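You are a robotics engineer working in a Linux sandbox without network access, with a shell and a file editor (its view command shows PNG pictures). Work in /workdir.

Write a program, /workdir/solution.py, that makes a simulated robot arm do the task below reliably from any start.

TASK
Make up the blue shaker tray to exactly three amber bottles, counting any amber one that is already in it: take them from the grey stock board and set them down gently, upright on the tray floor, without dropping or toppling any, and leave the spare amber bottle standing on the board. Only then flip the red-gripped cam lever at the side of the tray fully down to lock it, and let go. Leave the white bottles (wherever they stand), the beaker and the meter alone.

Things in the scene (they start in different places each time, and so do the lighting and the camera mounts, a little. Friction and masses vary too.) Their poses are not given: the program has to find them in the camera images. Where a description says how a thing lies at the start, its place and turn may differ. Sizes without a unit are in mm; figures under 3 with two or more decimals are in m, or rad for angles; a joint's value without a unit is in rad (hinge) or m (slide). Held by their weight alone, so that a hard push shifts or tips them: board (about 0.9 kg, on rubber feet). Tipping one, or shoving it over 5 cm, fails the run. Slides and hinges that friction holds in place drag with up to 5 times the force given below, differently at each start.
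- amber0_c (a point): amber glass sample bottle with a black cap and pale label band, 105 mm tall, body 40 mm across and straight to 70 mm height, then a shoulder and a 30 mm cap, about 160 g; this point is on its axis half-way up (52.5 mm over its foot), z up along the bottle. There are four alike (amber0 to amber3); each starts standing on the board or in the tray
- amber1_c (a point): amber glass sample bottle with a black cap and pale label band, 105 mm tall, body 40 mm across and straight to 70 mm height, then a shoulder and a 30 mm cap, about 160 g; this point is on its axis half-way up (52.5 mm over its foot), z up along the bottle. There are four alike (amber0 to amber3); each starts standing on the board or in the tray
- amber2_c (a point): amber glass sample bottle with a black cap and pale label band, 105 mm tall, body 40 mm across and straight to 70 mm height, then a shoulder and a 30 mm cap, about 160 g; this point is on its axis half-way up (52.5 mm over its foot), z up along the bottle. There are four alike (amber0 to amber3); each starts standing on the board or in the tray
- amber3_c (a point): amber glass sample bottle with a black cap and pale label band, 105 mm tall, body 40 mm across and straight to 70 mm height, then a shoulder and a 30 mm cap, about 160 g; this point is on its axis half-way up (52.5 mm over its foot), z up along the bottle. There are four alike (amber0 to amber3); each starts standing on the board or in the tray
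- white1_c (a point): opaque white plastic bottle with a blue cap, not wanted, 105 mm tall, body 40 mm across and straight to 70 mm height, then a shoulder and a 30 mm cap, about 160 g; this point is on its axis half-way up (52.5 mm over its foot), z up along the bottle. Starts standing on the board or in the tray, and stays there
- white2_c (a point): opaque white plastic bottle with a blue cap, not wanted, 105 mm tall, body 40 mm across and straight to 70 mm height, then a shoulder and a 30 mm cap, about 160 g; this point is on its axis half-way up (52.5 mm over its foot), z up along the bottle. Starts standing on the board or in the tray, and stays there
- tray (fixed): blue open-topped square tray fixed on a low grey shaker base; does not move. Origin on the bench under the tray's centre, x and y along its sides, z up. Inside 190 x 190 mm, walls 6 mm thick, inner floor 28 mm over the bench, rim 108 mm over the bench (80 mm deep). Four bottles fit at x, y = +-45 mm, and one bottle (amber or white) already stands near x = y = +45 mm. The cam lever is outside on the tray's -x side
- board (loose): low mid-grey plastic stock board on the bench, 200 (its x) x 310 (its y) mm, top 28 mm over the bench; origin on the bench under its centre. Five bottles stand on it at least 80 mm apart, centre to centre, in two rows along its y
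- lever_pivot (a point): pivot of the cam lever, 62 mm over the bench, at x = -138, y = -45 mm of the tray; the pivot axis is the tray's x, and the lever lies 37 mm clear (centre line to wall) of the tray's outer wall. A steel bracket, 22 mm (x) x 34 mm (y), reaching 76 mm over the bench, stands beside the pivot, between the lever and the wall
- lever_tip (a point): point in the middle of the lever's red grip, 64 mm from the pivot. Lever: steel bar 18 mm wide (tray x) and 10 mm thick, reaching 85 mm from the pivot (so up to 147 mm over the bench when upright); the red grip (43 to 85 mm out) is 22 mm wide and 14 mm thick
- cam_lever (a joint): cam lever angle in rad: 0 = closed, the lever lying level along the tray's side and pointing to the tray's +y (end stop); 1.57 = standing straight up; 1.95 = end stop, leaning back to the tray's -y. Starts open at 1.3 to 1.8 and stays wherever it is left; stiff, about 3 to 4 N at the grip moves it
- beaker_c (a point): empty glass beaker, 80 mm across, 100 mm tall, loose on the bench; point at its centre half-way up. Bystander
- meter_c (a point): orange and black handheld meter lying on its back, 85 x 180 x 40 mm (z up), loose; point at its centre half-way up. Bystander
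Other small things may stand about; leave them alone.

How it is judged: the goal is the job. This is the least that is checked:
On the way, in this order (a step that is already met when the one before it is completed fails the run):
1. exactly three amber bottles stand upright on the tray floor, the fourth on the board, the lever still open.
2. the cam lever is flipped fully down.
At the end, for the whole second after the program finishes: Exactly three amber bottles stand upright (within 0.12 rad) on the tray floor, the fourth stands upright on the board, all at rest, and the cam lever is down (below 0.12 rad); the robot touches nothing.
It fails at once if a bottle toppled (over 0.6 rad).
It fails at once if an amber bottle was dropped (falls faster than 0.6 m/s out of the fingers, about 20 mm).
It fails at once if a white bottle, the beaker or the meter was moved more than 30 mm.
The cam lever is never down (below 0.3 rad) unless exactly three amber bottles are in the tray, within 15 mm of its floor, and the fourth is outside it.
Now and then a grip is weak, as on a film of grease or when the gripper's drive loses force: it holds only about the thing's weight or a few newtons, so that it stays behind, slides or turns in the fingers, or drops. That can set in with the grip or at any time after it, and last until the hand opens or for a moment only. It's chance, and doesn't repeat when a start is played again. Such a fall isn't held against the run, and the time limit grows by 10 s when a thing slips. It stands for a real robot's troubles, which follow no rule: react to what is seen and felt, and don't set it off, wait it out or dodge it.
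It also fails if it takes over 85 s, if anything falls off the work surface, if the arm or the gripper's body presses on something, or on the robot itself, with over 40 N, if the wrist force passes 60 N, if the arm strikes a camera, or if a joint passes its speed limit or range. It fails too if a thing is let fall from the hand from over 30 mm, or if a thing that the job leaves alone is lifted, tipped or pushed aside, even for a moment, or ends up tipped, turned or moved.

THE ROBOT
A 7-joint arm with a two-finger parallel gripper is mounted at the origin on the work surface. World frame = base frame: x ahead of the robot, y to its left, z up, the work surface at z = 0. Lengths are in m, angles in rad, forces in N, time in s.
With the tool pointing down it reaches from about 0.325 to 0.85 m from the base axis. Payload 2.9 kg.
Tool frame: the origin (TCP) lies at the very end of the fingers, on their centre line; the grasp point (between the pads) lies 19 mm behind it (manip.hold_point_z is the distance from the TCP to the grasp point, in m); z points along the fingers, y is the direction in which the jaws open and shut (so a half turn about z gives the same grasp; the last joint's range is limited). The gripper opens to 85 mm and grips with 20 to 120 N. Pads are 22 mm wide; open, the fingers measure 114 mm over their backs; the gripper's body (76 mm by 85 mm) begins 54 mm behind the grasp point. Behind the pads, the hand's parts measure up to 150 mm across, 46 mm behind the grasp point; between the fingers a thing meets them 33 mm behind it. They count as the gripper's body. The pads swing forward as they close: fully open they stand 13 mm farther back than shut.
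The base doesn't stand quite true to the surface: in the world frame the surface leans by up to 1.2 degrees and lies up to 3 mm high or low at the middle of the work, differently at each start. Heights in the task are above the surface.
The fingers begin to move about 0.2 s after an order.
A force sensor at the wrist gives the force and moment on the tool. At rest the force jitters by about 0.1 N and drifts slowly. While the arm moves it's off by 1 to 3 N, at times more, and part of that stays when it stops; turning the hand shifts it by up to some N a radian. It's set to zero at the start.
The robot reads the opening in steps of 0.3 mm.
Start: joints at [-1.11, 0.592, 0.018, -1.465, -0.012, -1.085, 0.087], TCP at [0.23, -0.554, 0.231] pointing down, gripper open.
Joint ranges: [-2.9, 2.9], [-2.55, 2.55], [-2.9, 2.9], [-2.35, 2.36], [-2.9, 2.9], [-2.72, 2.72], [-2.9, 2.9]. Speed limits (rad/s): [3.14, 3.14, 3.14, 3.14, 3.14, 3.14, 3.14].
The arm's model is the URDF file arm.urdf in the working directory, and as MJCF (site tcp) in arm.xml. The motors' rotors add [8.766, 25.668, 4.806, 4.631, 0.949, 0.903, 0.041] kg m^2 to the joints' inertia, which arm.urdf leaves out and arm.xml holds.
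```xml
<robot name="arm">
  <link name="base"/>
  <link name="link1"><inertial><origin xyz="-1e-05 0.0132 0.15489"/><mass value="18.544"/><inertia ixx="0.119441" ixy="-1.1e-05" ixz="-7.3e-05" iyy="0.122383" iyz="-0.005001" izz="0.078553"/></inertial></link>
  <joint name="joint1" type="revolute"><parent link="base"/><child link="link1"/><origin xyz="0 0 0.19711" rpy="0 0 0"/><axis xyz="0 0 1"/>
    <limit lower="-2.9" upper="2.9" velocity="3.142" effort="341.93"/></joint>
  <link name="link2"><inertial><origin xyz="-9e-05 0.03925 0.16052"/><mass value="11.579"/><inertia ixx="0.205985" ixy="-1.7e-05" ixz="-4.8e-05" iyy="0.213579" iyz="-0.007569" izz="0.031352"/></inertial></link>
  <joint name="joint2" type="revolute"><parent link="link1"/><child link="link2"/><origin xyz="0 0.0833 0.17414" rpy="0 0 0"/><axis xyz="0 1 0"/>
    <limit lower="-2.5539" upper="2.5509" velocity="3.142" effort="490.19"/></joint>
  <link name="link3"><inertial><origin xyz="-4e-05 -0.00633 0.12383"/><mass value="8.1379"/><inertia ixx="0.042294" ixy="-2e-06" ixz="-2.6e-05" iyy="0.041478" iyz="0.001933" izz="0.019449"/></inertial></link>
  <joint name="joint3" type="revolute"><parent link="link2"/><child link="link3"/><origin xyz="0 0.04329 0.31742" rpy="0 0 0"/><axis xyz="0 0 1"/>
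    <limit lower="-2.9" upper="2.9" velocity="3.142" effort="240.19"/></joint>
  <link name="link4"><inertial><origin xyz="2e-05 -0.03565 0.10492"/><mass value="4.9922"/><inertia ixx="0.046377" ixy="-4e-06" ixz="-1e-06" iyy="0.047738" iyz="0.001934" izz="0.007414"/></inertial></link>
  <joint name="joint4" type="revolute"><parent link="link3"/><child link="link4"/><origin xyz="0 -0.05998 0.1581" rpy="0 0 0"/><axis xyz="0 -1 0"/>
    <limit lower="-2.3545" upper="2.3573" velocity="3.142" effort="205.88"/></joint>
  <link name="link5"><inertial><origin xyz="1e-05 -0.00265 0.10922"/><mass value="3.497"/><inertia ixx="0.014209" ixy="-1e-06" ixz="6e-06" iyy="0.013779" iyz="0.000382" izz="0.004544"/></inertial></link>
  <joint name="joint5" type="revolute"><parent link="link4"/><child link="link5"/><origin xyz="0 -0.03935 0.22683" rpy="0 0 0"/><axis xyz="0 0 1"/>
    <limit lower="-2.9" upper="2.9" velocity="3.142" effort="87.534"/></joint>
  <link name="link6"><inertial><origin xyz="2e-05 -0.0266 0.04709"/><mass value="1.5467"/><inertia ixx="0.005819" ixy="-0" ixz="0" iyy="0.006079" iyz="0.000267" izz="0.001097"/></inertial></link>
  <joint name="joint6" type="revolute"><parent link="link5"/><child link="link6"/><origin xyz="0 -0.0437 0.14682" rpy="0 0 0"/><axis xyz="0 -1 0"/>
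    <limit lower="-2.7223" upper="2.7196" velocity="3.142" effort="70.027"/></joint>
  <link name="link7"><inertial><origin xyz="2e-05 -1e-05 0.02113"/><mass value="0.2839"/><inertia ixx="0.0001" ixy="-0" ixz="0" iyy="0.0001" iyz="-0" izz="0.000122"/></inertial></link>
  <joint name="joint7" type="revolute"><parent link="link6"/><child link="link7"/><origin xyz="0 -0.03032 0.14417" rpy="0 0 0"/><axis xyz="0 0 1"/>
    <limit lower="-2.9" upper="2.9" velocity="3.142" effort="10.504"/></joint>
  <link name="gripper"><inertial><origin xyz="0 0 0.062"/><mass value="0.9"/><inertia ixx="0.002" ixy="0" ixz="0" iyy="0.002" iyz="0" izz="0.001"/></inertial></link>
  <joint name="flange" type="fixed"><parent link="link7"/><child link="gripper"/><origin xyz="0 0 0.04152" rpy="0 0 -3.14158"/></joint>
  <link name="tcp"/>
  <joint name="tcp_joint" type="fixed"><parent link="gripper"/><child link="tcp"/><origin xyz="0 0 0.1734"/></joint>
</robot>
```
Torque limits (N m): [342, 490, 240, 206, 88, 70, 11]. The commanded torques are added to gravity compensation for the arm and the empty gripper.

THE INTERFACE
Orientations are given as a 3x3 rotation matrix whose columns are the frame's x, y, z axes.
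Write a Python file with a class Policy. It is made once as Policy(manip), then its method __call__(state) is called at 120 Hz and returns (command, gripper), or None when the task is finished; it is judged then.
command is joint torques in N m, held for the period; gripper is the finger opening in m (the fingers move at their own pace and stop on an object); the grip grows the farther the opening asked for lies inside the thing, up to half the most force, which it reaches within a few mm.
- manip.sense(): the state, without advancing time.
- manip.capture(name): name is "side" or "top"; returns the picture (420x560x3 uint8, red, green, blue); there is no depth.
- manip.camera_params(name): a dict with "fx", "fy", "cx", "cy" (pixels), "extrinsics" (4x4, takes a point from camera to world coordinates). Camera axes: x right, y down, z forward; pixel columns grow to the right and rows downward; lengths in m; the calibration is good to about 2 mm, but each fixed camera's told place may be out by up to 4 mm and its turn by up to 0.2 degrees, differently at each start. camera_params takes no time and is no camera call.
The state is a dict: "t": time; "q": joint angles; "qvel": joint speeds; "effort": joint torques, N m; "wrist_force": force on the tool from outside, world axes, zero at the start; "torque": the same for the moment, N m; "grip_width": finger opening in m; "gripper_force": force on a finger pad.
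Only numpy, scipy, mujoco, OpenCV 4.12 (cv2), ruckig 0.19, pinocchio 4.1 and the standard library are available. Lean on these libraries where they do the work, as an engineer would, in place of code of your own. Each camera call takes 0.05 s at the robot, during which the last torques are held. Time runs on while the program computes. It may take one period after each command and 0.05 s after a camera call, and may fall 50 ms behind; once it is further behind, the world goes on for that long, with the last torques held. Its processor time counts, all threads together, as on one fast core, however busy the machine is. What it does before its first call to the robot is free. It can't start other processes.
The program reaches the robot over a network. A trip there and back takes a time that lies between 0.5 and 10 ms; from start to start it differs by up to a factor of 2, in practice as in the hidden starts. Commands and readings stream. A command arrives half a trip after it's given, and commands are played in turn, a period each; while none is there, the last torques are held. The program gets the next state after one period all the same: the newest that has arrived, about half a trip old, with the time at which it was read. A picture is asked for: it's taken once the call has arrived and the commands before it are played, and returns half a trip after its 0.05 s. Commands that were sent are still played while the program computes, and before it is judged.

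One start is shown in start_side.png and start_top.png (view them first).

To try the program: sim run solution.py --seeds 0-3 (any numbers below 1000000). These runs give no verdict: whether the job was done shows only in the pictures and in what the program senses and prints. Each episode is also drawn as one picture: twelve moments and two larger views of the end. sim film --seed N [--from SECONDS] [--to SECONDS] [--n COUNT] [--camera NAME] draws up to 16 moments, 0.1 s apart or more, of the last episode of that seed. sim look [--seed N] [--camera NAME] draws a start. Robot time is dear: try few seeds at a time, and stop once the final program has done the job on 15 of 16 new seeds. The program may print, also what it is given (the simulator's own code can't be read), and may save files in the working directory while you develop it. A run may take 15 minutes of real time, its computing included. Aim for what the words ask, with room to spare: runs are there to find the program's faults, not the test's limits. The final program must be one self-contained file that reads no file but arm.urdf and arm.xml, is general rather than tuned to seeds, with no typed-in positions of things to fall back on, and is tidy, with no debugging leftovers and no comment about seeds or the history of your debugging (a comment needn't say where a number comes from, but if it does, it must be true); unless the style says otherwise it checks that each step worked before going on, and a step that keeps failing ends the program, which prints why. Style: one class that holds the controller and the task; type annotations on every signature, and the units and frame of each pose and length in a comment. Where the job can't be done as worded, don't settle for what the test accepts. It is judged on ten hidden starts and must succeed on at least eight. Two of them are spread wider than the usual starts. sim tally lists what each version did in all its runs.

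View /workdir/start_side.png

View /workdir/start_top.png

```bash
cd /workdir; ls -la; cat arm.xml; sim --help; nproc; python -V
```

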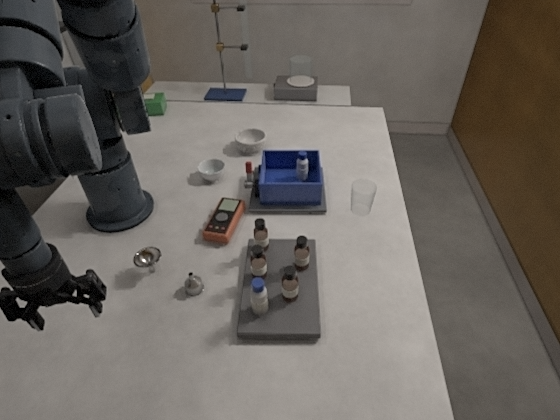

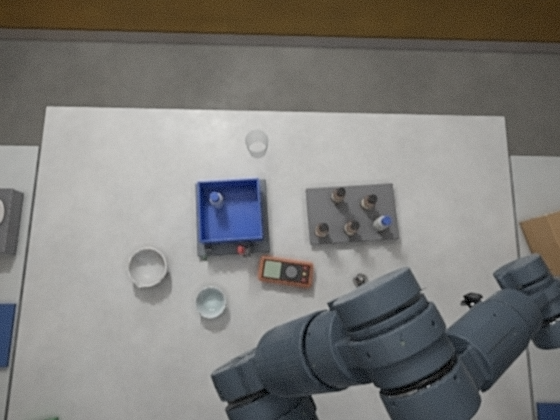

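```text
total 628
drwxr-xr-x  3 agent agent   4096 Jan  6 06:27 .
drwxr-xr-x 23 root  root    4096 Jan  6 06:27 ..
-rw-r--r--  1 agent agent   3506 Jan  1  1970 arm.urdf
-rw-r--r--  1 agent agent   2439 Jan  1  1970 arm.xml
drwxr-xr-x  2 agent agent   4096 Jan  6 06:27 pics
-rw-r--r--  1 agent agent 296692 Jan  1  1970 start_side.png
-rw-r--r--  1 agent agent 321779 Jan  1  1970 start_top.png
<mujoco model="arm">
  <compiler angle="radian" eulerseq="XYZ"/>
  <worldbody>
    <body name="link1" pos="0 0 0.19711" euler="0 0 0">
      <joint name="joint1" axis="0 0 1" range="-2.9 2.9" armature="8.77"/>
      <inertial pos="-1e-05 0.0132 0.15489" mass="18.544" fullinertia="0.119441 0.122383 0.078553 -1.1e-05 -7.3e-05 -0.005001"/>
      <body name="link2" pos="0 0.0833 0.17414" euler="0 0 0">
        <joint name="joint2" axis="0 1 0" range="-2.5539 2.5509" armature="25.7"/>
        <inertial pos="-9e-05 0.03925 0.16052" mass="11.579" fullinertia="0.205985 0.213579 0.031352 -1.7e-05 -4.8e-05 -0.007569"/>
        <body name="link3" pos="0 0.04329 0.31742" euler="0 0 0">
          <joint name="joint3" axis="0 0 1" range="-2.9 2.9" armature="4.81"/>
          <inertial pos="-4e-05 -0.00633 0.12383" mass="8.1379" fullinertia="0.042294 0.041478 0.019449 -2e-06 -2.6e-05 0.001933"/>
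          <body name="link4" pos="0 -0.05998 0.1581" euler="0 0 0">
            <joint name="joint4" axis="0 -1 0" range="-2.3545 2.3573" armature="4.63"/>
            <inertial pos="2e-05 -0.03565 0.10492" mass="4.9922" fullinertia="0.046377 0.047738 0.007414 -4e-06 -1e-06 0.001934"/>
            <body name="link5" pos="0 -0.03935 0.22683" euler="0 0 0">
              <joint name="joint5" axis="0 0 1" range="-2.9 2.9" armature="0.949"/>
              <inertial pos="1e-05 -0.00265 0.10922" mass="3.497" fullinertia="0.014209 0.013779 0.004544 -1e-06 6e-06 0.000382"/>
              <body name="link6" pos="0 -0.0437 0.14682" euler="0 0 0">
                <joint name="joint6" axis="0 -1 0" range="-2.7223 2.7196" armature="0.903"/>
                <inertial pos="2e-05 -0.0266 0.04709" mass="1.5467" fullinertia="0.005819 0.006079 0.001097 -0 0 0.000267"/>
                <body name="link7" pos="0 -0.03032 0.14417" euler="0 0 0">
                  <joint name="joint7" axis="0 0 1" range="-2.9 2.9" armature="0.0408"/>
                  <inertial pos="2e-05 -1e-05 0.02113" mass="0.2839" fullinertia="0.0001 0.0001 0.000122 -0 0 -0"/>
                  <body name="gripper" pos="0 0 0.04152" euler="0 0 -3.14158">
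                    <inertial pos="0 0 0.062" mass="0.9" diaginertia="0.002 0.002 0.001"/>
                    <site name="tcp" pos="0 0 0.1734"/>
                  </body>
                </body>
              </body>
            </body>
          </body>
        </body>
      </body>
    </body>
  </worldbody>
</mujoco>usage: sim [-h] {run,look,film,tally} ...

positional arguments:
  {run,look,film,tally}

options:
  -h, --help            show this help message and exit
4
Python 3.13.15
```

```bash
cd /workdir; sim run --help; sim look --help; sim film --help; sim tally; for s in 0 1 ; do sim look --seed $s; done; ls pics; pip list 2>/dev/null
```

```text
usage: sim run [-h] [--seeds SEEDS] [--film] program

positional arguments:
  program

options:
  -h, --help     show this help message and exit
  --seeds SEEDS
  --film
usage: sim look [-h] [--seed SEED] [--camera CAMERA]

options:
  -h, --help       show this help message and exit
  --seed SEED
  --camera CAMERA
usage: sim film [-h] [--seed SEED] [--from START] [--to STOP] [--n N]
                [--camera CAMERA]

options:
  -h, --help       show this help message and exit
  --seed SEED
  --from START
  --to STOP
  --n N
  --camera CAMERA
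no runs yet
picture: /workdir/pics/look_1.png
picture: /workdir/pics/look_2.png
look_1.png
look_2.png
```

View /workdir/pics/look_1.png

View /workdir/pics/look_2.png

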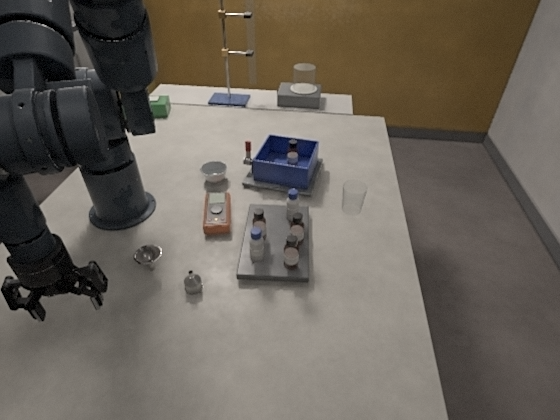

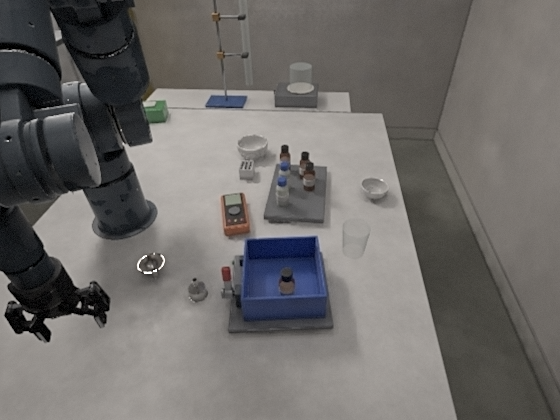

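```bash
cd /workdir; mkdir -p data; cat > probe.py <<'E'
import numpy as np, pickle, os, glob
class Policy:
    def __init__(self, manip):
        self.m=manip
    def __call__(self, s):
        m=self.m
        d={'state':s}
        for n in ('top','side'):
            d[n]=[m.capture(n) for _ in range(3)]
            d[n+'_p']=m.camera_params(n)
        k=len(glob.glob('/workdir/data/*.pkl'))
        pickle.dump(d,open(f'/workdir/data/{k}_{os.getpid()}.pkl','wb'))
        print(k,os.getpid(),s,d['top_p'],d['side_p'],m.hold_point_z,[a for a in dir(m) if a[0]!='_'], m.sense())
        return None
E
time sim run probe.py --seeds 0-1; ls data pics
```

```text
seed 0: ran (1.61 s)
  peaks (forces smoothed over 0.04 s; joint_speed as a share of its limit): {'wrist_N': 0.33, 'joint_speed': 0.01}
  printed:
    0 1030 {'t': 0.0, 'q': array([-1.11034036,  0.60168077,  0.01995091, -1.47144925, -0.01050579,
           -1.08488966,  0.08720368]), 'qvel': array([-6.38629399e-04, -2.64769465e-04, -5.26434600e-04, -2.02721738e-05,
            2.99390711e-04,  9.76847923e-04,  9.71143243e-05]), 'effort': array([-6.47480580e-01, -8.07020504e+01, -7.21839322e+00,  2.29557040e+01,
           -1.78562116e+00, -2.00284698e-02,  9.49485614e-03]), 'wrist_force': array([0., 0., 0.]), 'torque': array([-0.00348707, -0.00225557, -0.00524511]), 'gripper_force': 0.0, 'grip_width': 0.085284} {'fx': 409.2858188649226, 'fy': 409.2858188649226, 'cx': 281.52186773856624, 'cy': 211.73886974157284, 'extrinsics': array([[-0.00588482, -0.98501062,  0.17239328,  0.32054007],
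           [-0.99993606,  0.00746118,  0.00849744, -0.02258942],
           [-0.00965632, -0.17233225, -0.98499155,  1.39479796],
           [ 0.        ,  0.        ,  0.        ,  1.        ]])} {'fx': 366.9320065315349, 'fy': 366.9320065315349, 'cx': 283.17133969576986, 'cy': 200.97372519463752, 'extrinsics': array([[ 0.99305768,  0.07936389, -0.08682061,  0.64861665],
           [ 0.11726504, -0.60997447,  0.7836964 , -0.90064273],
           [ 0.00923884, -0.78843675, -0.61504645,  0.80095603],
           [ 0.        ,  0.        ,  0.        ,  1.        ]])} 0.0187 ['IKError', 'camera_params', 'capture', 'hold_point_z', 'sense'] {'t': 0.3083, 'q': array([-1.11028957,  0.601625  ,  0.01997198, -1.4714283 , -0.01049775,
           -1.08487931,  0.08719623]), 'qvel': array([ 0.0005179 ,  0.00054854, -0.00055418, -0.00025506,  0.00011101,
            0.00056752,  0.00058234]), 'effort': array([-6.45693838e-01, -8.27036300e+01, -7.22207907e+00,  2.34992250e+01,
           -1.79192795e+00, -2.09589975e-02, -5.61585698e-03]), 'wrist_force': array([ 0.07148131, -0.08696205, -0.10357407]), 'torque': array([-0.0012032 ,  0.01281698,  0.00078209]), 'gripper_force': 0.0, 'grip_width': 0.085284}
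seed 1: ran (1.61 s)
  peaks (forces smoothed over 0.04 s; joint_speed as a share of its limit): {'wrist_N': 0.35, 'joint_speed': 0.01}
  printed:
    1 1031 {'t': 0.0, 'q': array([-1.11062215,  0.60171179,  0.0198233 , -1.4714357 , -0.01054325,
           -1.08487559,  0.08719947]), 'qvel': array([-5.46032998e-04, -2.90491936e-05,  6.84139189e-04,  5.28405040e-04,
            3.78771588e-04,  4.96017805e-04,  2.78922708e-04]), 'effort': array([ 1.12294309e+00, -8.09269321e+01, -6.68346067e+00,  2.29103133e+01,
           -1.71511486e+00, -2.69563879e-02,  9.32156609e-03]), 'wrist_force': array([0., 0., 0.]), 'torque': array([ 0.00517593, -0.01184228,  0.00350366]), 'gripper_force': 0.0, 'grip_width': 0.085284} {'fx': 409.2858188649226, 'fy': 409.2858188649226, 'cx': 281.52186773856624, 'cy': 211.73886974157284, 'extrinsics': array([[-1.99858992e-02, -9.86358439e-01,  1.63393981e-01,
             3.28496422e-01],
           [-9.99797934e-01,  2.00698356e-02, -1.13718399e-03,
             4.30876196e-03],
           [-2.15761931e-03, -1.63383692e-01, -9.86560243e-01,
             1.41844351e+00],
           [ 0.00000000e+00,  0.00000000e+00,  0.00000000e+00,
             1.00000000e+00]])} {'fx': 366.9320065315349, 'fy': 366.9320065315349, 'cx': 283.17133969576986, 'cy': 200.97372519463752, 'extrinsics': array([[ 0.99466431,  0.03110205, -0.09836445,  0.66146817],
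           [ 0.09578511, -0.63254823,  0.76857527, -0.87623231],
           [-0.03831599, -0.77389624, -0.63215227,  0.82141839],
           [ 0.        ,  0.        ,  0.        ,  1.        ]])} 0.0187 ['IKError', 'camera_params', 'capture', 'hold_point_z', 'sense'] {'t': 0.3083, 'q': array([-1.11057527,  0.60165215,  0.01985017, -1.47141202, -0.0105353 ,
           -1.08487232,  0.08719807]), 'qvel': array([ 0.00047141,  0.00034029, -0.00017746, -0.00045288, -0.00035288,
           -0.00033506, -0.00043041]), 'effort': array([ 1.13560687e+00, -8.29489049e+01, -6.68340943e+00,  2.34383636e+01,
           -1.73002731e+00, -3.63764152e-02, -3.20632806e-03]), 'wrist_force': array([ 0.08056657,  0.18703137, -0.08149951]), 'torque': array([ 8.83486382e-05,  4.44584605e-03, -4.38948755e-03]), 'gripper_force': 0.0, 'grip_width': 0.085284}
2 run
data:
0_1030.pkl
1_1031.pkl

pics:
look_1.png
look_2.png

real	0m2.589s
user	0m0.022s
sys	0m0.004s
```

```bash
cd /workdir; sed -i '/print(/d' probe.py; sim run probe.py --seeds 2-23 | grep -v peaks| tail -3; cat > common.py <<'E'
import pickle,glob,numpy as np,cv2
def load(k):
    return pickle.load(open(glob.glob(f'/workdir/data/{k}_*.pkl')[0],'rb'))
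def mean(d,n): return np.mean(d[n],0).astype(np.uint8)
def save(p,im): cv2.imwrite('/workdir/pics/'+p,im[...,::-1])
def tile(ims,c):
    while len(ims)%c: ims.append(ims[0]*0)
    return np.vstack([np.hstack(ims[i:i+c]) for i in range(0,len(ims),c)])
E
python -c "
from common import *
D=[load(k) for k in range(24)]
save('t.png',tile([d['top'][0][90:350,100:480] for d in D],4))
save('s.png',tile([d['side'][0][90:400,130:440] for d in D],6))
d=D[0];print(np.std(np.array(d['top'],float),0,ddof=1).mean())
"
```

View /workdir/pics/t.png

View /workdir/pics/s.png

```text
seed 22: ran (1.61 s)
seed 23: ran (1.61 s)
22 run
2.3770192477085317
```

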